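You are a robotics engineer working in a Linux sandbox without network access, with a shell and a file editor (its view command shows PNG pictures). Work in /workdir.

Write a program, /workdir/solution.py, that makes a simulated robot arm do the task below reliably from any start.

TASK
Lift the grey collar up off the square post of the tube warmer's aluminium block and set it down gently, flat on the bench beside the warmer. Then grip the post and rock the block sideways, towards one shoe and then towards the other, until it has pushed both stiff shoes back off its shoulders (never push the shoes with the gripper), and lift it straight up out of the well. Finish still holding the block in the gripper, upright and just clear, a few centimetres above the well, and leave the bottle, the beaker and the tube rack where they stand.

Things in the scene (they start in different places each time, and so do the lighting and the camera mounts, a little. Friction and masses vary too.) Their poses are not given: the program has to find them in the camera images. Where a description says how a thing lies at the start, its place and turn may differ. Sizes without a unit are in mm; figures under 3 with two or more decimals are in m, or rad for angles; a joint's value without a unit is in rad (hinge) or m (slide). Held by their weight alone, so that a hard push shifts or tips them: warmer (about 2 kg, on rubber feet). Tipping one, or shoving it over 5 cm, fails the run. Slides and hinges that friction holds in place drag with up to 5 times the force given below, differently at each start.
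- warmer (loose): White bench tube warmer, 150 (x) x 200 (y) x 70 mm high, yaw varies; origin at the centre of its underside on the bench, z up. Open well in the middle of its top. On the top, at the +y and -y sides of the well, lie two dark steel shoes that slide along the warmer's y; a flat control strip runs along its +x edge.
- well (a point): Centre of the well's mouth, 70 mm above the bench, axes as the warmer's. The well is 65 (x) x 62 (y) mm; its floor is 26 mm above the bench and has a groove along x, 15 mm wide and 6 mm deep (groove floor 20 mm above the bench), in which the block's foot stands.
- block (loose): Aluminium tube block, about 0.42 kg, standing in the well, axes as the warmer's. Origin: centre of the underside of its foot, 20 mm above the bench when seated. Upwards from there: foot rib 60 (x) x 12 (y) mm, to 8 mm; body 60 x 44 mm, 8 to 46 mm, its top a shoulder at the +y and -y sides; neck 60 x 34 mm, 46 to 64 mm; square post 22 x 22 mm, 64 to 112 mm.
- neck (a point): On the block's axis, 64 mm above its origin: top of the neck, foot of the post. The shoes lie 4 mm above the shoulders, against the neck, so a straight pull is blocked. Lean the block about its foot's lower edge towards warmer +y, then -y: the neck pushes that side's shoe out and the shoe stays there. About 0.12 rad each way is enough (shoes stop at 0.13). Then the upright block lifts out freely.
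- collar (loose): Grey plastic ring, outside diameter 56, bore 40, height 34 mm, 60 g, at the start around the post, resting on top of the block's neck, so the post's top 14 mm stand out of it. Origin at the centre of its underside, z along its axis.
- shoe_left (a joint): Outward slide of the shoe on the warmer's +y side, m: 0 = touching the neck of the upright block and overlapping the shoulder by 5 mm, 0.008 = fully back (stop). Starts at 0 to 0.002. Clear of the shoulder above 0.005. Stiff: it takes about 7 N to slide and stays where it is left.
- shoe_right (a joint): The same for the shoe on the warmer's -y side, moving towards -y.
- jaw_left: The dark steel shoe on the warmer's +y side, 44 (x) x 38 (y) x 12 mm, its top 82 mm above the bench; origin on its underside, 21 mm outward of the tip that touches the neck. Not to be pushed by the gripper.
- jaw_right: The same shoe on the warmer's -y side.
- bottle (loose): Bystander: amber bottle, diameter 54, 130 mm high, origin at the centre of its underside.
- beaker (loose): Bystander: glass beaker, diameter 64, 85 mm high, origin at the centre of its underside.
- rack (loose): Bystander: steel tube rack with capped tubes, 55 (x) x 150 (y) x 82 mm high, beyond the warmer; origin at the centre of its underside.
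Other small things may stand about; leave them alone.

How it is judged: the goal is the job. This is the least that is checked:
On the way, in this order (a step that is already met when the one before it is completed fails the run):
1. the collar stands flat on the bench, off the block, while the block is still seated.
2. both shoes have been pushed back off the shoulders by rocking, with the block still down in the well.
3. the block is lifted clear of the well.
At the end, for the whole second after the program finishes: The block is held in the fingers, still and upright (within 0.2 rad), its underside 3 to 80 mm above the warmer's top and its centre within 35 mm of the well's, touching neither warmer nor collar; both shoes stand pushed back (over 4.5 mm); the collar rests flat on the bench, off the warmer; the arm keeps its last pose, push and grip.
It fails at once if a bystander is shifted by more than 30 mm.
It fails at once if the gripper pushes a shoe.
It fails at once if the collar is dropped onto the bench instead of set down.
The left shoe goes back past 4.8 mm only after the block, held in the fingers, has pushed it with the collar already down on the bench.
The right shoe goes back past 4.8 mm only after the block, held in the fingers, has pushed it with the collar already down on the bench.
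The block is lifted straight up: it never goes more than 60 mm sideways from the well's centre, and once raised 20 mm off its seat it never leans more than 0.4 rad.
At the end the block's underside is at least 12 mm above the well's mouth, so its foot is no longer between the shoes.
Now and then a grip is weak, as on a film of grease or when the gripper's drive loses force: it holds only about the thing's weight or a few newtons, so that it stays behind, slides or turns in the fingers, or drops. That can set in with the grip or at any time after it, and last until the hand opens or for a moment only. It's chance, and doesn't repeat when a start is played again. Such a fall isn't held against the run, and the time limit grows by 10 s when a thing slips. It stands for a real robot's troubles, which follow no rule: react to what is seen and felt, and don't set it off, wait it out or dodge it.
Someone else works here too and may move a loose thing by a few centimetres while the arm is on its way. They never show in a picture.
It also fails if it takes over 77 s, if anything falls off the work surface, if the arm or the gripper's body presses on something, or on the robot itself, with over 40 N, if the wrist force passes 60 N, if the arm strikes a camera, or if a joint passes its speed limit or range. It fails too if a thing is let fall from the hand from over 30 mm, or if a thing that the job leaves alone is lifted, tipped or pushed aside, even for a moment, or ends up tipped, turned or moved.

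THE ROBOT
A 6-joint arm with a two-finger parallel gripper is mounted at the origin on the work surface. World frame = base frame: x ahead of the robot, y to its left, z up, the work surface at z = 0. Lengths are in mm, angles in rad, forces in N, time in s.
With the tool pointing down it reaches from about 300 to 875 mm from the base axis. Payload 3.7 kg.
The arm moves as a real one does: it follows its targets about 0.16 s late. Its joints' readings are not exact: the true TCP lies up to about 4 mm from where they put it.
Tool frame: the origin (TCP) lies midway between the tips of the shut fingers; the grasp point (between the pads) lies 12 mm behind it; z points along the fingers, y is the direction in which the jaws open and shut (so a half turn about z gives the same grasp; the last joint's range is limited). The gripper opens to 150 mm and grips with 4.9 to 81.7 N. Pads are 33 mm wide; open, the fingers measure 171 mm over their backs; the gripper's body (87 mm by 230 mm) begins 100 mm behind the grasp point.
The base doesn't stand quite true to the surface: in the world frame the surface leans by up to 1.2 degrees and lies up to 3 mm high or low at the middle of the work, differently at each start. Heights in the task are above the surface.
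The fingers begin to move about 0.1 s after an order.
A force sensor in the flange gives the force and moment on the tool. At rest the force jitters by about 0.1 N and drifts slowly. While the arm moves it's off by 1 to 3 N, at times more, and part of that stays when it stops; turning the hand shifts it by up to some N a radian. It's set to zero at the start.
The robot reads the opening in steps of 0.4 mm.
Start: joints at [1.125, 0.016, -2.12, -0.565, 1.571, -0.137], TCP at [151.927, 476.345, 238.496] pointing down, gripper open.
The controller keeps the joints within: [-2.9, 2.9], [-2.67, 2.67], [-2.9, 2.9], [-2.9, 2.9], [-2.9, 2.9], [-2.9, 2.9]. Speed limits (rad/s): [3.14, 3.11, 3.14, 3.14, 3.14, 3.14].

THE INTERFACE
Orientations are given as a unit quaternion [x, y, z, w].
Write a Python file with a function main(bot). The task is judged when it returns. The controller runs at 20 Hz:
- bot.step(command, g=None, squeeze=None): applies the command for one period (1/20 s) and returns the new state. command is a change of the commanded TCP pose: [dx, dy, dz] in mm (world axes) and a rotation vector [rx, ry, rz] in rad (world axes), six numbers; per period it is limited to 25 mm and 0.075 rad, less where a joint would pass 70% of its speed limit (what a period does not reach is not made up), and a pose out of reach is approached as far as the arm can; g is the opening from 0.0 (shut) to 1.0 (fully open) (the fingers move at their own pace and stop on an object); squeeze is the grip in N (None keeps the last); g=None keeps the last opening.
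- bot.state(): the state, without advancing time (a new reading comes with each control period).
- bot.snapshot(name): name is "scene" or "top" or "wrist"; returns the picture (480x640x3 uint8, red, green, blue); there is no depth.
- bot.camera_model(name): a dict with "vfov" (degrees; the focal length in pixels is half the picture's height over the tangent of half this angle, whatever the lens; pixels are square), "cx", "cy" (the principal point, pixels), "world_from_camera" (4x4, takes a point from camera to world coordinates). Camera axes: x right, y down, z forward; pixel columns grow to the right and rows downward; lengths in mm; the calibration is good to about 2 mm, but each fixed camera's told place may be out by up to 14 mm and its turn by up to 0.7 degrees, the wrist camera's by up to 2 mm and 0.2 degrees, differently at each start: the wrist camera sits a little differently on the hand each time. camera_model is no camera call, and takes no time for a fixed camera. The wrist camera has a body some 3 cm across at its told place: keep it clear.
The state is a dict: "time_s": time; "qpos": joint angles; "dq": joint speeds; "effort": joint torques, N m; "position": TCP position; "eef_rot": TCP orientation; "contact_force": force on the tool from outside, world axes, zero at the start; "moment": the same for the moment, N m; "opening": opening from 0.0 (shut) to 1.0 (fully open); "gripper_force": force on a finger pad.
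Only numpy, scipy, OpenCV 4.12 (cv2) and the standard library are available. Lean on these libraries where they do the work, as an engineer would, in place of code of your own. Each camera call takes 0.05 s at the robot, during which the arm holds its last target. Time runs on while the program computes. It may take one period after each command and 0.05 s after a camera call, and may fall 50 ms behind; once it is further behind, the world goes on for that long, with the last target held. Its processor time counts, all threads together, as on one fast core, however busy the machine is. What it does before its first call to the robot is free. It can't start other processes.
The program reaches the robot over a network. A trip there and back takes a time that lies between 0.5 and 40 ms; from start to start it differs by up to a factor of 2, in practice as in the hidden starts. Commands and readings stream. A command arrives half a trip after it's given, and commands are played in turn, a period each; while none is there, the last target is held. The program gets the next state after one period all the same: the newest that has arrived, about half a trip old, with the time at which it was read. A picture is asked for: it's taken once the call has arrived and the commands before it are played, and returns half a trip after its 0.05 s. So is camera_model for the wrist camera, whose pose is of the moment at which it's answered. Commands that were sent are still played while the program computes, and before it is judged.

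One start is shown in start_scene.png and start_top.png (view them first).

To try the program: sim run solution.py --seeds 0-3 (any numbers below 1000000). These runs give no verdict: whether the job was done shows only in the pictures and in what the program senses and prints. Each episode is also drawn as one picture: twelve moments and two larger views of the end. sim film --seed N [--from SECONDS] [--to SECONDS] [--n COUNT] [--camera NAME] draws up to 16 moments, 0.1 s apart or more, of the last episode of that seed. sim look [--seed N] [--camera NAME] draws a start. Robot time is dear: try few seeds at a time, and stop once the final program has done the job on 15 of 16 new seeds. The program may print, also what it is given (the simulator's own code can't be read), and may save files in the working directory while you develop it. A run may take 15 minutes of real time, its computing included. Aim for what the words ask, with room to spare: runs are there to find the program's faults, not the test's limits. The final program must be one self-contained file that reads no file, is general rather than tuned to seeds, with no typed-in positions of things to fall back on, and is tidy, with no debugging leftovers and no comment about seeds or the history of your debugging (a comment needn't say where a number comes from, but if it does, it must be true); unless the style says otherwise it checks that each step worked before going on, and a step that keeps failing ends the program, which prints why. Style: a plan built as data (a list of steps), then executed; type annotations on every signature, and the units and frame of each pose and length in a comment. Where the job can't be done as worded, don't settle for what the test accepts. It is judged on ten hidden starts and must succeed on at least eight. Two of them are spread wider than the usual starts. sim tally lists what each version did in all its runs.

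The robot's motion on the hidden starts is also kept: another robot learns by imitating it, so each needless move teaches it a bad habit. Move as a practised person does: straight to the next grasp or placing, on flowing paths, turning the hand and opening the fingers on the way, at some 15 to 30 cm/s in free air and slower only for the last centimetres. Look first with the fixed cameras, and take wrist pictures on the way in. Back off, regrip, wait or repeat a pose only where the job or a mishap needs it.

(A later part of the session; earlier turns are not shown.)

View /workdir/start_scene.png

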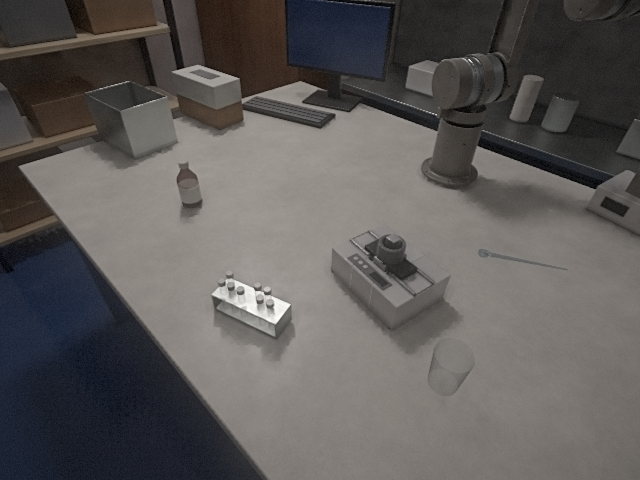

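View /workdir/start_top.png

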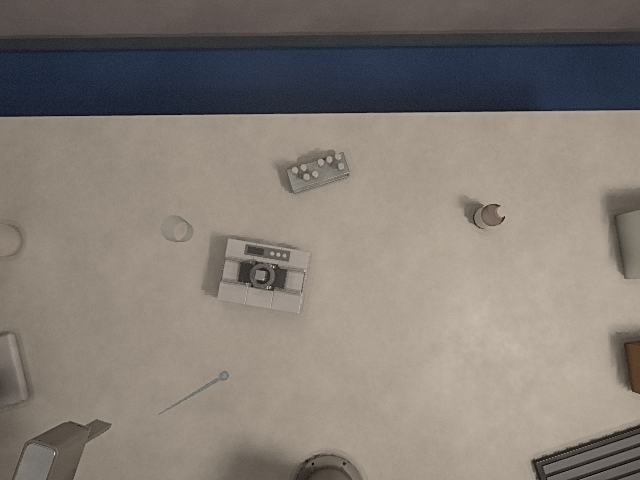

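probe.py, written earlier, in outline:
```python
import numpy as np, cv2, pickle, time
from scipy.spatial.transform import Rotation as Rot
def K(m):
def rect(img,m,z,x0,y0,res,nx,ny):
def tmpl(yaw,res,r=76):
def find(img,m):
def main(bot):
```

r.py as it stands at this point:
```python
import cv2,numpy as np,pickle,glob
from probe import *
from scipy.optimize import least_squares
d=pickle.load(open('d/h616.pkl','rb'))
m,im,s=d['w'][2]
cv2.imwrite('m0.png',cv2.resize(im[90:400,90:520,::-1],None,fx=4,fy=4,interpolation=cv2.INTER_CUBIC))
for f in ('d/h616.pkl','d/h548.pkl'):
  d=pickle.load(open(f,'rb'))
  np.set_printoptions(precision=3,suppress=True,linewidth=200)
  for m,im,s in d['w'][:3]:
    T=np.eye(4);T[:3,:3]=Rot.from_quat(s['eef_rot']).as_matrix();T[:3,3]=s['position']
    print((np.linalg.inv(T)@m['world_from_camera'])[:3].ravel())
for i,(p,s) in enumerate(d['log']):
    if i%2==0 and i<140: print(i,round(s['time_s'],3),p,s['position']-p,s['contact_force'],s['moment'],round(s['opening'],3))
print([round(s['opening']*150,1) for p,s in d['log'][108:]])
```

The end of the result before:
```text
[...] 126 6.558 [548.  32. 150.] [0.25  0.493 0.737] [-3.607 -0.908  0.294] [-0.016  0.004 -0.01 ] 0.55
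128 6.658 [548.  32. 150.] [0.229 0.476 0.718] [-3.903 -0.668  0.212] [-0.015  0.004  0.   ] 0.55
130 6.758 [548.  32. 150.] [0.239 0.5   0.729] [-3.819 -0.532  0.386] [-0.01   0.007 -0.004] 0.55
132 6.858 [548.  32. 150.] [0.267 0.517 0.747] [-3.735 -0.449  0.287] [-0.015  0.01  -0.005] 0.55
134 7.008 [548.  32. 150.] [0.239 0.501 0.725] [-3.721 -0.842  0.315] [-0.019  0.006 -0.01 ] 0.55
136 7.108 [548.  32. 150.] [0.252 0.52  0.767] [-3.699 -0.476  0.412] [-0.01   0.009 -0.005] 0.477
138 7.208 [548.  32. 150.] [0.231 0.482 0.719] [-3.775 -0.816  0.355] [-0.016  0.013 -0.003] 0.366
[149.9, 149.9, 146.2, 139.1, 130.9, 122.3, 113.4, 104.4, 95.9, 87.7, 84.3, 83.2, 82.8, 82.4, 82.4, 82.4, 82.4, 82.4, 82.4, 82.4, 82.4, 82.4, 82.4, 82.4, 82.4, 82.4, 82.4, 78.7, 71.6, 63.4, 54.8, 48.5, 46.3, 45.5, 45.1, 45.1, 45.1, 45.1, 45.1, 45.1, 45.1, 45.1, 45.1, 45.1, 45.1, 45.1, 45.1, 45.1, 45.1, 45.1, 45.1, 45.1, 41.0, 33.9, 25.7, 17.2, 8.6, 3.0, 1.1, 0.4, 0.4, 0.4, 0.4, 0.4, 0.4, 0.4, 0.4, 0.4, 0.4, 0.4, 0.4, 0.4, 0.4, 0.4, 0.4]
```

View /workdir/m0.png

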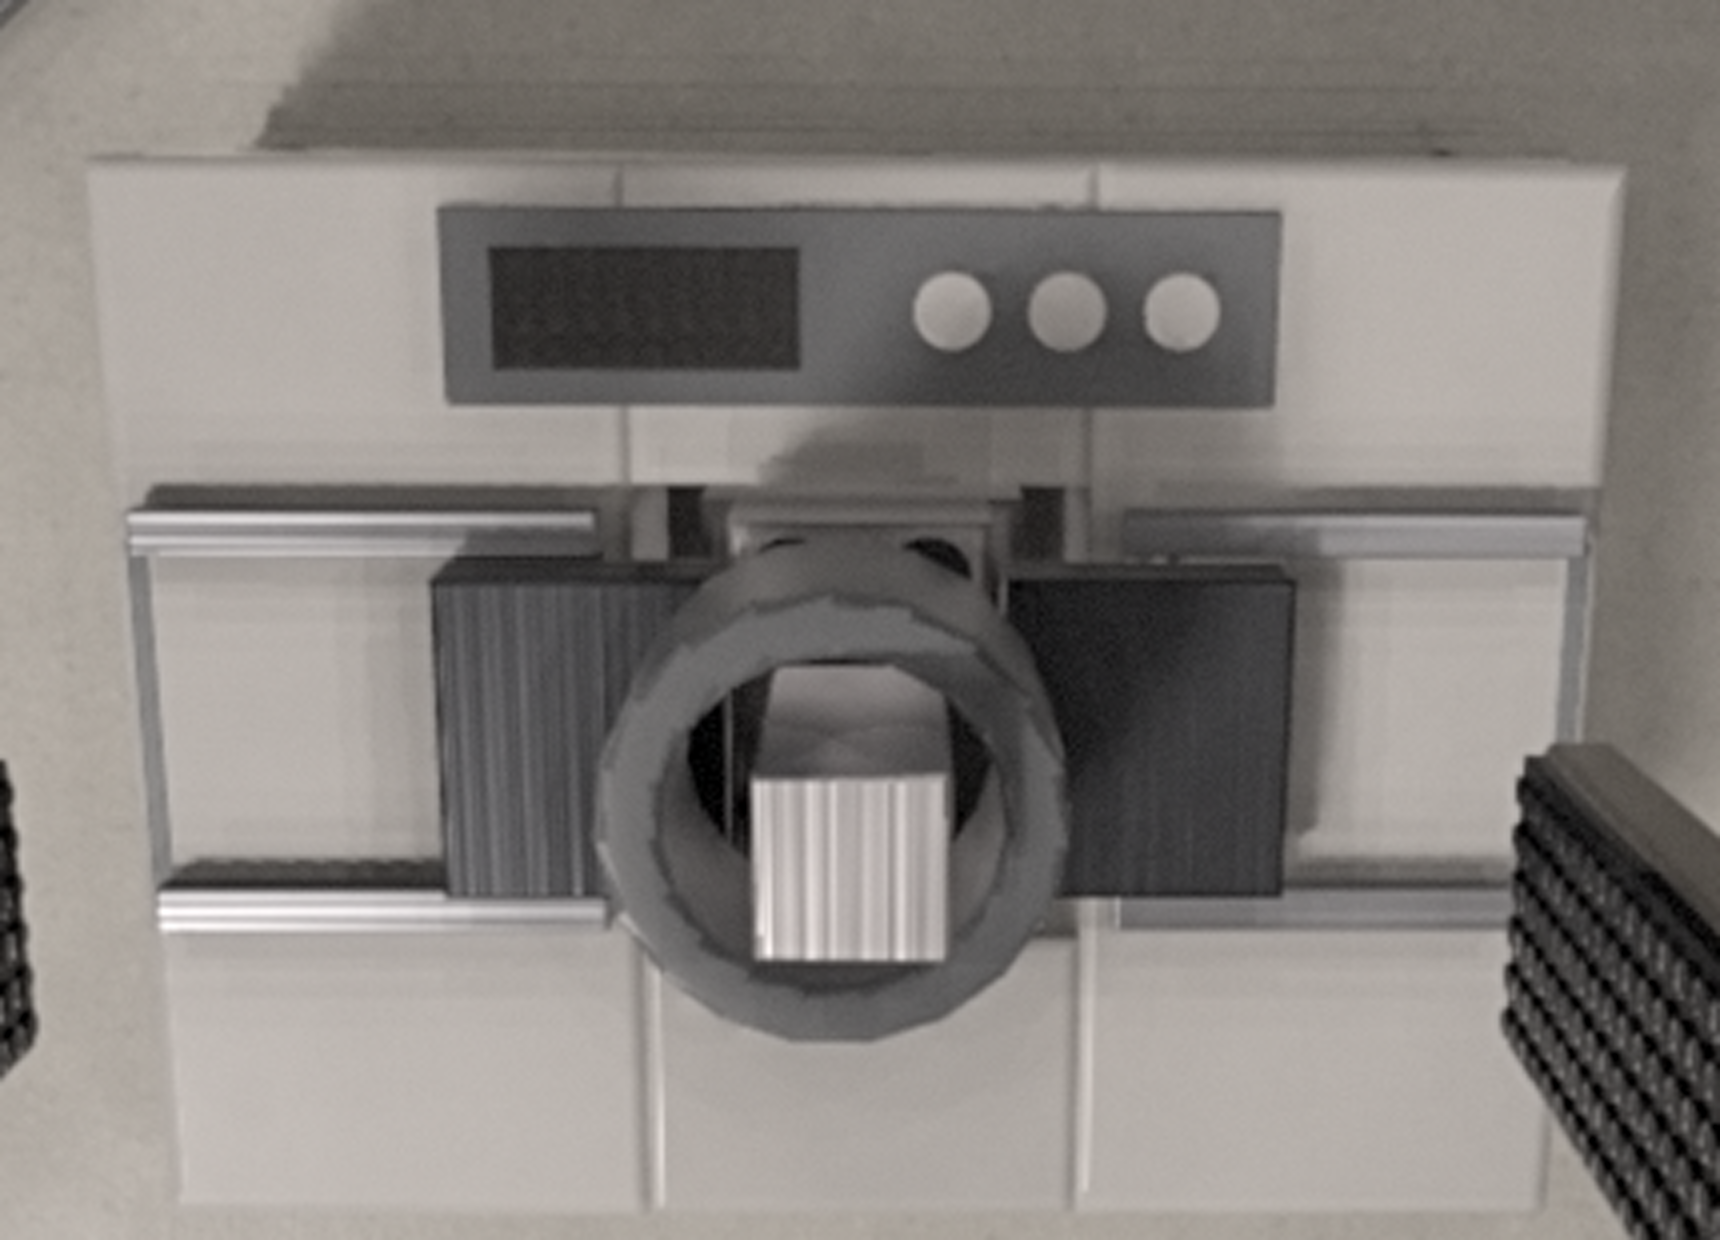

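```bash
cd /workdir; cat > r.py <<'E'
import cv2,numpy as np,pickle,glob
from probe import *
from scipy.optimize import least_squares
from scipy.ndimage import map_coordinates, gaussian_filter1d
np.set_printoptions(precision=2,suppress=True,linewidth=200)
d=pickle.load(open('d/h616.pkl','rb'))
m,im,s=d['w'][2]
def bp(u,v,z):
    u=(u+.5)/4-.5+90;v=(v+.5)/4-.5+90;T=m['world_from_camera'];r=T[:3,:3]@np.linalg.solve(K(m),[u,v,1]);p=T[:3,3]+r*(z-T[2,3])/r[2]
    return Rot.from_euler('z',-d['est'][2]).apply(p-[*d['est'][:2],0])
for n,z,P in [('body',70,[(88,160),(1628,166),(1545,1210),(178,1205)]),('strip',71,[(438,207),(1282,211),(1274,406),(447,404)]),('disp',71,[(489,246),(800,248),(800,369),(493,368)]),('btn',72,[(952,311),(1067,311),(1182,312),(913,311)]),('shoe',82,[(432,580),(1296,580),(1283,895),(447,896)]),('post',132,[(752,775),(950,775),(946,961),(757,960)]),('rail',74,[(128,510),(1586,514),(160,930),(1500,928)])]:
    print(n,*[bp(*p,z) for p in P])
E
python3 r.py
```

```text
body [69.77 95.06 70.  ] [  68.81 -106.75   70.  ] [ -81.97 -105.95   70.  ] [-81.01  95.94  70.  ]
strip [63.72 49.31 71.  ] [ 63.1  -61.46  71.  ] [ 37.41 -61.36  71.  ] [37.78 49.53 71.  ]
disp [58.67 42.86 71.  ] [58.37  1.88 71.  ] [42.43  2.13 71.  ] [42.6  43.13 71.  ]
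btn [ 50.2  -18.15  72.  ] [ 50.18 -33.36  72.  ] [ 50.04 -48.57  72.  ] [ 50.2 -13.   72. ]
shoe [16.04 50.28 82.  ] [ 15.94 -63.34  82.  ] [-28.01 -63.3   82.  ] [-28.07  50.7   82.  ]
post [  4.99   4.36 132.  ] [  4.97 -17.44 132.  ] [-16.92 -17.01 132.  ] [-16.78   4.24 132.  ]
rail [23.94 92.47 74.  ] [  23.22 -103.31   74.  ] [-36.15  93.34  74.  ] [-36.   -95.43  74.  ]
```

```bash
cd /workdir; cat > cal.py <<'E'
import cv2,numpy as np,pickle,glob
from probe import *
from scipy.optimize import least_squares
from scipy.ndimage import map_coordinates
np.set_printoptions(precision=3,suppress=True,linewidth=200)
G0=dict(sx0=43,sx1=69,sy=55,sz=71,dx0=48,dx1=64,dy0=8,dy1=48,bx=56,b0=-12,bp=15,br=5,bz=72,ox=75,oy=100,k1=0,ph=11,shx=22)
def seg(a,b,n,k): 
    u=np.linspace(.1,.9,k)[:,None]; return np.array(a)*(1-u)+np.array(b)*u, np.tile(n,(k,1))
def box(x0,x1,y0,y1,z,kx,ky,s=1):
    return [seg((x0,y0,z),(x0,y1,z),(-s,0,0),ky),seg((x1,y0,z),(x1,y1,z),(s,0,0),ky),seg((x0,y0,z),(x1,y0,z),(0,-s,0),kx),seg((x0,y1,z),(x1,y1,z),(0,s,0),kx)]
def model(g,e):
    L=box(g['sx0'],g['sx1'],-g['sy'],g['sy'],g['sz'],8,20)+box(g['dx0'],g['dx1'],g['dy0'],g['dy1'],g['sz']+.5,6,10)
    a=np.linspace(0,2*np.pi,12,endpoint=False);n=np.c_[np.cos(a),np.sin(a),0*a]
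    for i in range(3): L.append((n*g['br']+[g['bx'],g['b0']-i*g['bp'],g['bz']],-n))
    L+=[seg((-22,55+e[0],82),(22,55+e[0],82),(0,1,0),10),seg((-22,-55-e[1],82),(22,-55-e[1],82),(0,-1,0),10)]
    L+=[seg((-g['shx'],32,82),(-g['shx'],55,82),(-1,0,0),8),seg((-g['shx'],-32,82),(-g['shx'],-55,82),(-1,0,0),8)]
    h=g['ph'];L+=box(e[2]-h,e[2]+h,e[3]-h,e[3]+h,132,8,8,-1)
    L+=box(-g['ox'],g['ox'],-g['oy'],g['oy'],70,16,16,-1)
    return np.vstack([l[0] for l in L]),np.vstack([l[1] for l in L]),np.concatenate([[i]*len(l[0]) for i,l in enumerate(L)])
def proj(m,q,P,k1):
    W=(Rot.from_rotvec([q[4],q[5],0])*Rot.from_euler('z',q[3])).apply(P-[0,0,70])+q[:3]+[0,0,70];T=np.linalg.inv(m['world_from_camera']);C=W@T[:3,:3].T+T[:3,3]
    x=C[:,:2]/C[:,2:];x=x*(1+k1*(x**2).sum(1,keepdims=True));k=K(m);return x*k[0,0]+k[:2,2]
def meas(g,uv,n,r):
    t=np.arange(-r,r+.1,.5);S=uv[:,None]+t[None,:,None]*n[:,None]
    v=map_coordinates(g,[S[...,1],S[...,0]],order=1,mode='nearest');d=v[:,2:]-v[:,:-2];t=t[1:-1]
    i=np.clip(d.argmax(1),1,len(t)-2);j=np.arange(len(i));a,b,c=d[j,i-1],d[j,i],d[j,i+1]
    return uv+n*(t[i]+.5*np.clip(.5*(a-c)/np.minimum(a-2*b+c,-1e-9),-1,1))[:,None],b
V=[];Q=[];E=[]
for si,(f,q) in enumerate((('d/h616.pkl',None),('d/h548.pkl',None))):
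    d=pickle.load(open(f,'rb'));E.append([1,1,0,0])
    for m,im,s in d['w'][:3]:
        g=cv2.GaussianBlur(cv2.cvtColor(im,cv2.COLOR_RGB2GRAY).astype('f4'),(0,0),.8)
        x,y,yaw=d['est'];best=(-1,)
        R=rect(g,m,75,x-110,y-110,1,220,220)
        for a in yaw+np.arange(-.08,.08,.01):
            _,v,_,l=cv2.minMaxLoc(cv2.matchTemplate(R,tmpl(a,1),cv2.TM_CCOEFF_NORMED))
            if v>best[0]:best=(v,x-110+l[0]+76,y-110+l[1]+76,a)
        V.append((si,m,g));Q.append([best[1],best[2],0,best[3],0,0]);print(best)
Q=np.array(Q);E=np.array(E,float);G=dict(G0)
for it,r in enumerate((7,5,3,3,2,2,2)):
    free=[] if it<3 else ['sx0','sx1','sy','dx0','dx1','dy0','dy1','bx','b0','bp','br','k1','ph','ox','sz','bz']
    M=[]
    for (si,m,g),q in zip(V,Q):
        P,N,I=model(G,E[si]);uv=proj(m,q,P,G['k1']);Tn=np.cross(N,[0,0,1]);t=proj(m,q,P+Tn*.1,G['k1'])-uv;n=np.c_[-t[:,1],t[:,0]];n/=np.linalg.norm(n,axis=1)[:,None]
        n*=np.sign(((proj(m,q,P+N*.1,G['k1'])-uv)*n).sum(1))[:,None]
        p,b=meas(g,uv,n,r);M.append((p,n,b>2.5))
    def un(x): return x[:36].reshape(6,6),x[36:44].reshape(2,4),{**G,**dict(zip(free,x[44:]))}
    def res(x):
        Q,E,g=un(x);o=[]
        for (si,m,_),q,(p,n,w) in zip(V,Q,M): o.append(((proj(m,q,model(g,E[si])[0],g['k1'])-p)*n).sum(1)*w)
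        return np.concatenate(o+[Q[:,4:].ravel()*10,[(g[k]-G0[k])*.3 for k in free]])
    s=least_squares(res,np.r_[Q.ravel(),E.ravel(),[G[k] for k in free]],loss='cauchy',f_scale=.4,x_scale='jac',max_nfev=25);Q,E,G=un(s.x)
    if it in(2,6):
        print(Q,E,{k:round(float(v),3) for k,v in G.items()},np.median(abs(s.fun)),sep='\n')
        R=s.fun[:6*len(I)].reshape(6,-1)
        print(np.array([[np.median(R[v][I==i]) for i in range(I.max()+1)] for v in range(6)]).round(1))
E
python3 cal.py
```

```text
(0.7402288317680359, 609, -82, np.float64(-0.4015926535897907))
(0.7162320613861084, 608, -84, np.float64(-0.3915926535897907))
(0.6859305500984192, 610, -82, np.float64(-0.4015926535897907))
(0.7629671692848206, 556, 15, np.float64(0.35840734641021))
(0.7468598484992981, 556, 15, np.float64(0.35840734641021))
(0.7278508543968201, 557, 15, np.float64(0.36840734641021))
[[608.99  -82.705   2.891  -0.39    0.018  -0.007]
 [608.682 -83.115   2.266  -0.389   0.011   0.002]
 [609.    -83.167   2.259  -0.389  -0.002  -0.002]
 [555.361  16.044   2.051   0.358  -0.006   0.002]
 [555.414  15.884   1.452   0.358  -0.005   0.001]
 [555.72   15.683   1.073   0.361  -0.003   0.   ]]
[[ 1.01   2.247  0.256  0.267]
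 [-0.015  1.364  0.433 -0.386]]
{'sx0': 43.0, 'sx1': 69.0, 'sy': 55.0, 'sz': 71.0, 'dx0': 48.0, 'dx1': 64.0, 'dy0': 8.0, 'dy1': 48.0, 'bx': 56.0, 'b0': -12.0, 'bp': 15.0, 'br': 5.0, 'bz': 72.0, 'ox': 75.0, 'oy': 100.0, 'k1': 0.0, 'ph': 11.0, 'shx': 22.0}
0.1991110639959529
[[ 0.1 -0.2 -0.   0.  -0.1 -0.1  0.  -0.4 -0.   0.  -0.1  0.  -0.2 -0.2 -0.1 -0.2 -1.  -0.7 -0.2  0.  -0.1 -1.3  0. ]
 [ 0.2 -0.2  0.1  0.3 -0.1 -0.   0.1  0.1 -0.2  0.1 -0.2 -0.   0.1 -1.  -0.2  0.  -1.7 -0.1 -0.9  0.1  0.1 -0.3 -0.8]
 [ 0.1 -0.5 -0.1 -0.3 -0.2  0.3 -0.2 -0.9 -0.2 -0.1 -0.4 -0.   0.   0.   0.3 -0.8 -0.1 -0.1  0.   0.  -0.1 -4.2  0. ]
 [ 0.1 -0.2 -0.1 -0.1  0.2  0.   0.1  0.1 -0.2  0.  -0.2 -1.8 -0.1 -0.5 -0.1 -1.1 -0.4 -0.2 -0.5  0.  -0.3 -0.6 -0.6]
 [ 0.1 -0.3 -0.  -0.6  0.2  0.   0.1 -0.1 -0.1  0.  -0.2  0.3  0.  -0.6 -0.1 -1.2 -0.4 -0.4 -0.5  0.  -0.4 -0.1 -0.4]
 [ 0.  -0.2  0.   0.   0.1  0.1  0.1 -0.  -0.1 -0.2 -0.3 -0.2  0.1 -0.7  0.3 -1.3 -0.4 -1.1 -0.2  0.   0.   0.  -0.2]]
[[608.833 -82.784   3.112  -0.387   0.01   -0.01 ]
 [608.624 -83.027   2.988  -0.387   0.01   -0.007]
 [608.725 -83.368   3.049  -0.386   0.009  -0.006]
 [555.22   15.92    1.938   0.358  -0.     -0.001]
 [555.289  15.76    1.548   0.359  -0.     -0.   ]
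 [555.488  15.631   1.444   0.36   -0.002  -0.001]]
[[ 1.077  2.094  0.636  0.127]
 [ 0.09   1.308  1.119 -0.154]]
{'sx0': 43.292, 'sx1': 69.358, 'sy': 55.018, 'sz': 70.904, 'dx0': 48.284, 'dx1': 64.26, 'dy0': 8.038, 'dy1': 48.156, 'bx': 56.104, 'b0': -11.916, 'bp': 15.013, 'br': 4.988, 'bz': 72.39, 'ox': 75.015, 'oy': 100.0, 'k1': -0.01, 'ph': 10.633, 'shx': 22.0}
0.14576547103379156
[[ 0.   0.1  0.1  0.  -0.1 -0.1  0.1 -0.1 -0.   0.1 -0.   0.1 -0.3  0.1  0.2  0.1 -0.2  0.1  0.1  0.1  0.2 -0.7  0. ]
 [ 0.   0.1  0.1 -0.  -0.1 -0.  -0.3 -0.2 -0.   0.2 -0.1 -0.  -0.  -0.2  0.1 -0.1 -0.1  0.   0.2  0.   0.4 -0.3  0. ]
 [ 0.1 -0.2  0.  -0.  -0.1  0.  -0.  -0.4 -0.   0.1 -0.1 -0.1  0.1 -0.2  0.4 -0.2 -0.3 -0.3 -0.2  0.  -1.   0.1  0. ]
 [ 0.  -0.  -0.1 -0.1  0.1  0.1  0.1  0.3  0.   0.1 -0.1 -0.8 -0.2 -0.2  0.  -0.1 -0.1  0.2  0.3 -0.   0.  -0.5  0. ]
 [-0.1 -0.   0.1 -0.3  0.1 -0.1  0.1  0.3 -0.1  0.2 -0.1  0.2  0.  -0.2  0.1  0.  -0.   0.2  0.3  0.   0.   0.1  0. ]
 [-0.  -0.1  0.  -0.   0.2 -0.   0.1  0.2  0.1  0.1 -0.1  0.2  0.1 -0.3  0.2  0.  -0.1  0.1  0.1  0.  -0.3  0.   0. ]]
```

```bash
cd /workdir; cat > solution.py <<'E'
"""Take the collar off the tube warmer's block, rock the block free and lift it out.

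Lengths are in mm, angles in rad, forces in N, times in s. Frames:
  world   the robot's base: x ahead, y left, z up.
  warmer  centre of the warmer's underside, z up, the shoes slide along y.
  tool    the TCP: z along the fingers, the jaws move along y.
A "pose" is [x, y, z, yaw, tilt_x, tilt_y] in the world: a turn about z, then a small
tilt (a rotation vector in the world's xy plane). The hand's pose points down at zero tilt.
"""
from __future__ import annotations

from dataclasses import dataclass, field
from typing import Any, Callable

import cv2
import numpy as np
from scipy import ndimage
from scipy.optimize import least_squares
from scipy.spatial.transform import Rotation

Array = np.ndarray

# Heights in the warmer frame, mm.
WARMER_TOP = 70.0
SHOE_TOP = 82.0
NECK_TOP = 84.0
POST_TOP = 132.0
FOOT_SEAT = 20.0
# Sizes, mm.
WARMER_HALF = np.array([75.0, 100.0])
POST_WIDTH = 22.0
FOOT_HALF_WIDTH = 6.0
SHOE_END = 55.0  # warmer |y| of a shoe's outer end while its tip touches the upright neck
COLLAR_RADIUS, COLLAR_BORE_RADIUS, COLLAR_HEIGHT = 28.0, 20.0, 34.0
FULL_OPENING = 150.0

PERIOD = 0.05  # s
ARM_LAG = 0.2  # s from a command until the readings show it
CRUISE = 200.0  # mm/s, mean speed of a stroke in free air (its peak is 1.5 times that)

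COLLAR_GRIP_HEIGHT = 12.0  # mm, TCP above the collar's underside
COLLAR_OPENING, POST_OPENING = 86.0, 56.0  # mm
COLLAR_SQUEEZE, POST_SQUEEZE = 25.0, 75.0  # N
POST_GRIP_Z = 99.0  # mm, TCP in the warmer frame
CARRY_Z = 172.0  # mm, TCP in the warmer frame: a collar at the very fingertips clears the post
LEAN = 0.12  # rad
SHOE_CLEAR = 6.0  # mm of outward slide asked of a shoe (it leaves the shoulder at 5)
LIFT = 82.0  # mm, leaves the block's foot 32 mm above the well's mouth


class StepFailed(Exception):
    """A step's check did not pass; the message says what was seen or felt."""


# ---------------------------------------------------------------- geometry

def rotation_of(pose: Array) -> Rotation:
    """Orientation (world) of a pose."""
    return Rotation.from_rotvec([pose[4], pose[5], 0.0]) * Rotation.from_rotvec([0.0, 0.0, pose[3]])


def to_world(pose: Array, points: Any) -> Array:
    """Points (mm) from a pose's frame into the world."""
    return rotation_of(pose).apply(points) + pose[:3]


def to_local(pose: Array, points: Any) -> Array:
    """World points (mm) into a pose's frame."""
    return rotation_of(pose).inv().apply(points - pose[:3])


def pose_at(pose: Array, point: Any) -> Array:
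    """A pose turned as the given one, at a point (mm) of its frame."""
    return np.r_[to_world(pose, point), pose[3:6]]


def world_from_tool(state: dict) -> Array:
    """4x4 transform (mm) of the TCP in a state."""
    matrix = np.eye(4)
    matrix[:3, :3] = Rotation.from_quat(state["eef_rot"]).as_matrix()
    matrix[:3, 3] = state["position"]
    return matrix


def transform(matrix: Array, points: Any) -> Array:
    """Points (mm) through a 4x4 transform."""
    return np.asarray(points) @ matrix[:3, :3].T + matrix[:3, 3]


# ---------------------------------------------------------------- pictures

class View:
    """A grey picture and where it was taken from."""

    def __init__(self, rgb: Array, model: dict, world_from_camera: Array) -> None:
        self.grey = cv2.GaussianBlur(cv2.cvtColor(rgb, cv2.COLOR_RGB2GRAY).astype(np.float32), (0, 0), 0.8)
        self.clear = np.ones(self.grey.shape, np.uint8)  # 0 where the hand hides the scene
        focal = rgb.shape[0] / 2 / np.tan(np.radians(model["vfov"]) / 2)
        intrinsics = np.array([[focal, 0, model["cx"]], [0, focal, model["cy"]], [0, 0, 1]])
        self.projection = intrinsics @ np.linalg.inv(world_from_camera)[:3]

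    def project(self, points: Array) -> Array:
        """Pixels (column, row) of world points (mm)."""
        homogeneous = points @ self.projection[:, :3].T + self.projection[:, 3]
        return homogeneous[..., :2] / homogeneous[..., 2:]

    def mask_hand(self, hand: Array, opening: float) -> None:
        """Mark what the hand hides; hand is world_from_tool, the opening is in mm."""
        for side in (-1, 1):
            corners = [(x, side * (opening / 2 + y), z) for x in (-19, 19)
                       for y, z in ((-1, 2), (10, 2), (-1, -100), (24, -100))]  # tool frame, mm
            pixels = self.project(transform(hand, corners)).astype(np.int32)
            cv2.fillConvexPoly(self.clear, cv2.convexHull(pixels), 0)
        self.clear[415:] = 0  # the rows filled by the gripper's body

    def sample(self, image: Array, pixels: Array) -> Array:
        """An image's values at pixels (column, row); zero outside it."""
        return ndimage.map_coordinates(image, [pixels[..., 1], pixels[..., 0]], order=1, output=float)

    def plan_view(self, centre: Array, half: float, cell: float) -> Array:
        """The level plane through a world point (mm), seen from above out to +-half mm.

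        Columns run along world x and rows along y, cell mm apart. What is hidden is filled in.
        """
        size = 2 * round(half / cell) + 1
        corner = centre[:2] - cell * (size // 2)
        plane = np.array([[cell, 0, corner[0]], [0, cell, corner[1]], [0, 0, centre[2]], [0, 0, 1]])
        fill = float(np.median(self.grey[::8, ::8]))
        grey = np.where(self.clear, self.grey, np.float32(fill))
        return cv2.warpPerspective(grey, self.projection @ plane, (size, size), borderValue=fill,
                                   flags=cv2.INTER_LINEAR | cv2.WARP_INVERSE_MAP)


def best_match(plan: Array, template: Array, cell: float) -> tuple[float, Array]:
    """Best correlation of a template, and its world xy offset (mm) from the plan view's middle."""
    scores = cv2.matchTemplate(plan, template, cv2.TM_CCOEFF_NORMED)
    _, score, _, place = cv2.minMaxLoc(scores)
    return score, (np.array(place) - (len(scores) - 1) / 2) * cell


# An edge model is an (n, 6) array: points on edges (mm), then unit normals from dark to light.

def line_edge(start: tuple, end: tuple, normal: tuple, count: int) -> Array:
    """Edge model of a straight line, its ends left out."""
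    along = np.linspace(0.1, 0.9, count)[:, None]
    return np.c_[np.array(start) * (1 - along) + np.array(end) * along, np.tile(normal, (count, 1))]


def box_edge(x0: float, x1: float, y0: float, y1: float, z: float, dark: bool) -> Array:
    """Edge model of a level rectangle (mm) that is darker, or lighter, than its surround."""
    out = 1 if dark else -1
    nx, ny = (int(np.clip(length / 5, 7, 16)) for length in (x1 - x0, y1 - y0))
    return np.vstack([line_edge((x0, y0, z), (x0, y1, z), (-out, 0, 0), ny),
                      line_edge((x1, y0, z), (x1, y1, z), (out, 0, 0), ny),
                      line_edge((x0, y0, z), (x1, y0, z), (0, -out, 0), nx),
                      line_edge((x0, y1, z), (x1, y1, z), (0, out, 0), nx)])


def circle_edge(centre: tuple, radius: float, count: int) -> Array:
    """Edge model of a level disc (mm) that is lighter than its surround."""
    angle = np.linspace(0, 2 * np.pi, count, endpoint=False)
    radial = np.c_[np.cos(angle), np.sin(angle), np.zeros(count)]
    return np.c_[radial * radius + centre, -radial]


def find_edges(view: View, points: Array, normals: Array, reach: float) -> tuple[Array, Array, Array, Array]:
    """Search +-reach pixels across each edge point (world, mm) for the steepest rise.

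    Returns the pixels found, the directions searched, and which points are in view and found.
    """
    pixels = view.project(points)
    tangent = view.project(points + np.cross(normals, [0, 0, 1])) - pixels
    across = np.c_[-tangent[:, 1], tangent[:, 0]] / np.linalg.norm(tangent, axis=1, keepdims=True)
    across *= np.sign(((view.project(points + normals) - pixels) * across).sum(1, keepdims=True))
    offsets = np.arange(-reach - 0.5, reach + 0.6, 0.5)
    scan = pixels[:, None] + offsets[:, None] * across[:, None]
    profile = view.sample(view.grey, scan)
    rise = profile[:, 2:] - profile[:, :-2]
    peak = np.clip(rise.argmax(1), 1, rise.shape[1] - 2)
    before, top, after = (rise[np.arange(len(peak)), peak + k] for k in (-1, 0, 1))
    fraction = np.clip(0.5 * (before - after) / np.minimum(before - 2 * top + after, -1e-6), -1, 1)
    in_view = view.sample(view.clear, scan[:, [0, -1]]).min(1) > 0.99
    found = pixels + (offsets[peak + 1] + 0.5 * fraction)[:, None] * across
    return found, across, in_view, in_view & (top > 2.5)


# ---------------------------------------------------------------- the warmer

# Warmer frame, mm. The control strip's layout was measured in wrist pictures.
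STRIP = (43.0, 69.0, -55.0, 55.0)
DISPLAY = (48.0, 64.0, 8.0, 48.0)
PANEL_EDGES = np.vstack([box_edge(*STRIP, 71.0, dark=True), box_edge(*DISPLAY, 71.5, dark=True),
                         *(circle_edge((56.0, y, 72.0), 5.0, 10) for y in (-12.0, -27.0, -42.0))])
SHOE_END_EDGES = [line_edge((-22, s * SHOE_END, SHOE_TOP), (22, s * SHOE_END, SHOE_TOP), (0, s, 0), 12)
                  for s in (1, -1)]
FIXED_EDGES = np.vstack([
    PANEL_EDGES, box_edge(-75, 75, -100, 100, WARMER_TOP, dark=False),
    *(line_edge((-21.8, s * 32, SHOE_TOP), (-21.8, s * SHOE_END, SHOE_TOP), (-1, 0, 0), 8) for s in (1, -1))])
POST_EDGES = box_edge(-10.7, 10.7, -10.7, 10.7, POST_TOP, dark=False)  # inside its chamfer


@dataclass
class Warmer:
    """What a wrist picture shows of the warmer."""
    pose: Array  # world
    shoes: Array  # outward slide of the +y and the -y shoe, mm; nan if not seen


def warmer_template(yaw: float, cell: float) -> Array:
    """Rough top view of the warmer's middle, laid out as a plan view with cells of cell mm."""
    reach = round(75 / cell)
    grid = np.mgrid[-reach:reach + 1, -reach:reach + 1] * cell
    x, y = np.cos(yaw) * grid[1] + np.sin(yaw) * grid[0], np.cos(yaw) * grid[0] - np.sin(yaw) * grid[1]
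    template = np.ones(x.shape, np.float32)
    for (x0, x1, y0, y1), shade in ((STRIP, 0.55), (DISPLAY, 0.25), ((-22, 22, -57, 57), 0.25),
                                    ((-32, 32, -31, 31), 0.45)):
        template[(x > x0) & (x < x1) & (y > y0) & (y < y1)] = shade
    return cv2.GaussianBlur(template, (0, 0), 0.8)


def match_warmer(view: View, centre: Array, reach: float, yaws: Array, cell: float) -> Array | None:
    """Rough pose (world) of the warmer within reach mm of a world point on the bench."""
    plan = view.plan_view(centre + [0, 0, 76], reach + 75, cell)
    score, offset, yaw = max((best_match(plan, warmer_template(yaw, cell), cell) + (yaw,) for yaw in yaws),
                             key=lambda match: match[0])
    return np.r_[centre[:2] + offset, centre[2], yaw, 0, 0] if score > 0.5 else None


def fit_warmer(view: View, guess: Warmer, post_upright: bool) -> Warmer | None:
    """Fit the warmer's edges in a wrist picture, from a guess that is good to a few mm."""
    edges = np.vstack([FIXED_EDGES, *SHOE_END_EDGES] + [POST_EDGES] * post_upright)
    shoe_rows = len(FIXED_EDGES) + np.arange(24).reshape(2, 12)
    values = np.r_[guess.pose, np.nan_to_num(guess.shoes, nan=4.0)]

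    def points(values: Array) -> Array:
        local = edges[:, :3].copy()
        local[shoe_rows, 1] += (values[6:] * [1, -1])[:, None]
        return to_world(values, local)

    def misfit(values: Array) -> Array:
        return ((view.project(points(values)) - pixels) * across).sum(1)

    def residuals(values: Array) -> Array:
        return np.r_[misfit(values) * found, (values[4:6] - guess.pose[4:6]) * 40]

    for reach, softness in ((10.0, 2.0), (5.0, 1.0), (2.5, 0.5), (2.0, 0.4)):  # pixels
        pixels, across, in_view, found = find_edges(view, points(values),
                                                    rotation_of(values).apply(edges[:, 3:]), reach)
        values = least_squares(residuals, values, loss="cauchy", f_scale=softness, max_nfev=4,
                               x_scale=[1, 1, 2, 0.02, 0.02, 0.02, 1, 1]).x
    good = found & (np.abs(misfit(values)) < 1.0)
    if good[:len(PANEL_EDGES)].mean() < 0.5:
        return None
    return Warmer(values[:6], np.where(good[shoe_rows].sum(1) >= 4, values[6:], np.nan))


def locate_warmer(view: View, last: Warmer, post_upright: bool = True) -> Warmer | None:
    """Find the warmer in a wrist picture, even if it has been moved by some centimetres."""
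    rough = match_warmer(view, last.pose[:3], 70.0, last.pose[3] + np.arange(-0.36, 0.37, 0.04), 3.0)
    if rough is None:
        return None
    return fit_warmer(view, Warmer(np.r_[rough[:4], last.pose[4:]], last.shoes), post_upright)


# ---------------------------------------------------------------- the arm

@dataclass
class Stroke:
    """A smooth change of the hand's pose; strokes that overlap in time add up to one flowing path."""
    change: Array  # of the pose, world
    start: float  # s on the arm's clock
    duration: float  # s

    def done(self, clock: float) -> Array:
        """The part of the change made by a time."""
        u = np.clip((clock - self.start) / self.duration, 0, 1)
        return self.change * u * u * (3 - 2 * u)


class Arm:
    """Plays strokes on the robot and takes its pictures."""

    POINT_DOWN = Rotation.from_rotvec([np.pi, 0, 0])

    def __init__(self, bot: Any) -> None:
        self.bot = bot
        self.state = bot.state()
        self.wrist_model = bot.camera_model("wrist")
        self.tool_from_camera = np.linalg.inv(world_from_tool(self.state)) @ self.wrist_model["world_from_camera"]
        hand = world_from_tool(self.state)
        self.command = np.r_[hand[:3, 3], np.arctan2(hand[1, 0], hand[0, 0]), 0, 0]  # pose last sent, world
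        self.goal = self.command.copy()  # pose once all strokes are played, world
        self.strokes: list[Stroke] = []
        self.clock = 0.0  # s of strokes played
        self.jaws = (FULL_OPENING, COLLAR_SQUEEZE)  # opening (mm) and grip (N) asked for

    @property
    def position(self) -> Array:
        """Measured TCP, world, mm."""
        return np.asarray(self.state["position"])

    @property
    def force(self) -> Array:
        """Measured force on the tool, world, N; only its changes can be trusted."""
        return np.asarray(self.state["contact_force"])

    @property
    def opening(self) -> float:
        """Measured opening, mm."""
        return self.state["opening"] * FULL_OPENING

    @property
    def remaining(self) -> float:
        """Seconds until the last stroke has been sent."""
        return max([s.start + s.duration - self.clock for s in self.strokes], default=0.0)

    def shift(self, change: Array, duration: float, delay: float = 0.0) -> None:
        """Add a stroke: a change of position (world, mm) or of the whole pose."""
        change = np.pad(np.asarray(change, float), (0, 6 - len(change)))
        self.strokes.append(Stroke(change, self.clock + delay, duration))
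        self.goal = self.goal + change

    def aim(self, pose: Array, duration: float, delay: float = 0.0) -> None:
        """Add the stroke that makes the path end at a pose (world)."""
        self.shift(pose - self.goal, duration, delay)

    def halt(self) -> None:
        """Drop all strokes and take the command back to where the hand is."""
        self.strokes, self.goal = [], self.command.copy()
        self.shift(self.position - self.command[:3], 2 * PERIOD)

    def tick(self) -> None:
        """Play one control period."""
        self.clock += PERIOD
        pose = self.goal - sum(s.change - s.done(self.clock) for s in self.strokes)
        self.strokes = [s for s in self.strokes if s.start + s.duration > self.clock + 1e-6]
        turn = (rotation_of(pose) * rotation_of(self.command).inv()).as_rotvec()
        self.state = self.bot.step(np.r_[pose[:3] - self.command[:3], turn],
                                   g=self.jaws[0] / FULL_OPENING, squeeze=self.jaws[1])
        self.command = pose

    def play(self, duration: float, until: Callable[[], bool] = lambda: False) -> bool:
        """Play for some seconds; True if cut short by the condition."""
        for _ in range(round(duration / PERIOD)):
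            self.tick()
            if until():
                return True
        return False

    def mean_force(self, duration: float) -> Array:
        """Play for some seconds and return the mean force (world, N)."""
        forces = []
        self.play(duration, lambda: bool(forces.append(self.force)))
        return np.mean(forces, axis=0)

    def look(self) -> View:
        """Take a wrist picture."""
        rgb = self.bot.snapshot("wrist")
        self.state = self.bot.state()
        hand = world_from_tool(self.state)
        view = View(rgb, self.wrist_model, hand @ self.tool_from_camera)
        view.mask_hand(hand, self.opening)
        return view

    def look_from_above(self) -> View:
        """Take a picture with the fixed top camera."""
        model = self.bot.camera_model("top")
        return View(self.bot.snapshot("top"), model, np.asarray(model["world_from_camera"]))
E
cat > t1.py <<'E'
import sys,pickle,time
sys.path.insert(0,'/workdir')
exec(open('/workdir/solution.py').read().replace('from __future__ import annotations',''))
class Rec:
    def __init__(s,b): s.b=b;s.log=[]
    def state(s): r=s.b.state(); s.log.append(('state',r)); return r
    def step(s,c,g=None,squeeze=None): r=s.b.step(c,g=g,squeeze=squeeze); s.log.append(('step',r,np.array(c),g)); return r
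    def camera_model(s,n): r=s.b.camera_model(n); s.log.append(('model',n,r)); return r
    def snapshot(s,n): r=s.b.snapshot(n); s.log.append(('snap',n,r)); return r
def main(bot):
    np.set_printoptions(precision=2,suppress=True,linewidth=200)
    r=Rec(bot)
    try: run(r)
    finally: pickle.dump(r.log,open(f'/workdir/d/r{int(time.time()*1000)}.pkl','wb'))
def run(bot):
    a=Arm(bot); top=a.look_from_above()
    w=Warmer(match_warmer(top,np.array([560.,0,0]),300,np.arange(-1.6,1.6,.06),4.),np.ones(2));print(w)
    def see(tag,post=True,loc=True):
        nonlocal w
        v=a.look();t=time.process_time();n=locate_warmer(v,w,post) if loc else fit_warmer(v,w,post)
        print(tag,round(a.state['time_s'],2),a.position,n and (n.pose[:3],n.pose[3:]*100,n.shoes),round(time.process_time()-t,3))
        if n is not None: w=n
    a.jaws=(COLLAR_OPENING,25)
    g=pose_at(w.pose,[0,0,96]);T=np.linalg.norm((g-a.goal)[:2])/CRUISE
    a.aim(np.r_[g[:2],a.goal[2],g[3:]],T);a.aim(g,1.7,T-.9)
    a.play(T-.5);see('way');a.aim(pose_at(w.pose,[0,0,96]),.5);a.play(.65);see('in');a.aim(pose_at(w.pose,[0,0,96]),.4)
    a.play(a.remaining+.1);a.jaws=(0,25);a.play(.5);see('grip');print(a.opening,a.state['gripper_force'])
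    a.aim(pose_at(w.pose,[0,0,172]),.7);a.aim(pose_at(w.pose,[-135,0,172]),.9,.55);a.aim(pose_at(w.pose,[-135,0,20]),1.1,1.05)
    a.play(.7);see('carry');a.play(a.remaining);a.shift([0,0,-16],1.2);f=a.mean_force(.25)
    print(a.play(1.4,lambda:a.force[2]-f[2]>2.5),to_local(w.pose,a.position));a.halt();a.play(.1);a.jaws=(80,25);a.play(.3)
    a.aim(pose_at(w.pose,[-135,0,165]),.9);a.aim(pose_at(w.pose,[0,0,165]),.9,.5);a.aim(pose_at(w.pose,[0,0,99]),.8,1.3)
    a.play(.5);a.look();a.jaws=(56,25);a.play(.95);see('back');a.play(a.remaining+.2);see('at');a.jaws=(0,75);a.play(.6);see('post',False,False)
    g0=a.goal.copy();R=rotation_of(w.pose)
    def lean(t): return g0+np.r_[R.apply([0,79*np.sin(t),0]),0,R.apply([-t,0,0])[:2]]
    a.aim(lean(.12),.9);a.play(1.2);see('+',False,False)
    w.shoes[0]=6;see('+',False,False)
    a.aim(lean(-.12),1.5);a.play(1.8);w.shoes[1]=6;see('-',False,False)
    a.aim(g0,.6);a.play(.8);see('0',False,False);f=a.force
    a.shift(R.apply([0,0,82]),1.4)
    if a.play(1.7,lambda:a.force[2]-f[2]<-15): a.halt();print('stuck')
    a.play(.3);see('up',False,False)
E
sim run t1.py --seeds 2-4
```

```text
seed 2: ran (16.72 s)
  peaks (forces smoothed over 0.04 s; joint_speed as a share of its limit): {'wrist_N': 24.08, 'joint_speed': 0.67}
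  printed:
    Warmer(pose=array([464.  ,  44.  ,   0.  ,  -0.34,   0.  ,   0.  ]), shoes=array([1., 1.]))
    way 2.25 [420.85 103.44 228.31] (array([458.13,  32.5 ,  -6.04]), array([-37.02,   1.01,   0.23]), array([0.4, nan])) 0.068
    in 2.95 [458.71  31.86 152.51] None 0.056
    grip 4.26 [459.19  32.1   91.29] None 0.05
    56.323 24.969952000683406
    carry 5.01 [456.29  32.08 160.35] None 0.032
    True [-130.62    2.65   11.35]
    back 9.26 [455.53  34.04 155.73] None 0.051
    at 10.16 [460.48  32.45  92.95] None 0.048
    post 10.81 [461.25  33.7   93.11] None 0.032
    + 12.06 [464.53  40.37  93.26] None 0.031
    + 12.11 [464.55  40.38  93.26] None 0.018
    - 13.97 [458.36  25.55  93.18] None 0.032
    0 14.82 [461.73  32.05  92.96] None 0.024
    stuck
    up 15.42 [462.39  32.59  93.04] None 0.031
seed 3: ran (18.02 s)
  peaks (forces smoothed over 0.04 s; joint_speed as a share of its limit): {'wrist_N': 21.75, 'joint_speed': 0.61}
  printed:
    Warmer(pose=array([440.  , -44.  ,   0.  ,   0.08,   0.  ,   0.  ]), shoes=array([1., 1.]))
    way 2.55 [406.33  16.14 228.68] (array([441.6 , -40.75,  -4.54]), array([ 3.96,  1.08, -0.73]), array([0.94, 0.62])) 0.063
    in 3.26 [440.87 -41.6  153.74] None 0.06
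    grip 4.56 [441.63 -41.55  92.78] None 0.063
    55.95 25.01313579833095
    carry 5.31 [438.61 -41.63 162.23] None 0.028
    False [-106.3    -6.01   21.35]
    back 10.36 [448.68 -44.02 165.04] None 0.043
    at 11.26 [456.31 -44.   104.5 ] None 0.044
    post 11.91 [457.79 -40.91 104.93] None 0.035
    + 13.17 [457.56 -32.26 105.05] None 0.032
    + 13.22 [457.61 -32.25 105.1 ] None 0.02
    - 15.07 [459.2  -50.39 105.15] None 0.016
    0 15.92 [457.65 -43.42 104.92] None 0.022
    stuck
    up 16.72 [470.   -46.22 121.79] None 0.03
seed 4: ran (18.37 s)
  peaks (forces smoothed over 0.04 s; joint_speed as a share of its limit): {'wrist_N': 20.8, 'joint_speed': 0.28}
  printed:
    Warmer(pose=array([620.  , 112.  ,   0.  ,  -0.34,   0.  ,   0.  ]), shoes=array([1., 1.]))
    way 2.56 [568.14 151.89 228.06] None 0.052
    in 3.26 [620.53 112.67 158.14] None 0.054
    grip 4.56 [620.59 112.52  97.29] None 0.068
    55.20400000000001 24.722664113544965
    carry 5.31 [618.6  112.75 167.39] None 0.044
    True [-134.15    0.98   13.59]
    back 9.47 [617.23 114.63 165.84] None 0.042
    at 10.37 [620.3  112.61 100.26] None 0.044
    post 11.02 [620.49 112.06 100.1 ] None 0.02
    + 12.27 [623.91 118.6  100.07] None 0.031
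    + 12.32 [623.89 118.55 100.05] None 0.019
    - 14.18 [618.65 104.25 100.17] None 0.028
    0 15.03 [620.57 112.45 100.08] None 0.028
    up 17.07 [620.18 112.54 181.63] None 0.028
seed 2 drawn, picture: /workdir/pics/film_7_2.png
seed 3 drawn, picture: /workdir/pics/film_7_3.png
seed 4 drawn, picture: /workdir/pics/film_7_4.png
3 run
```

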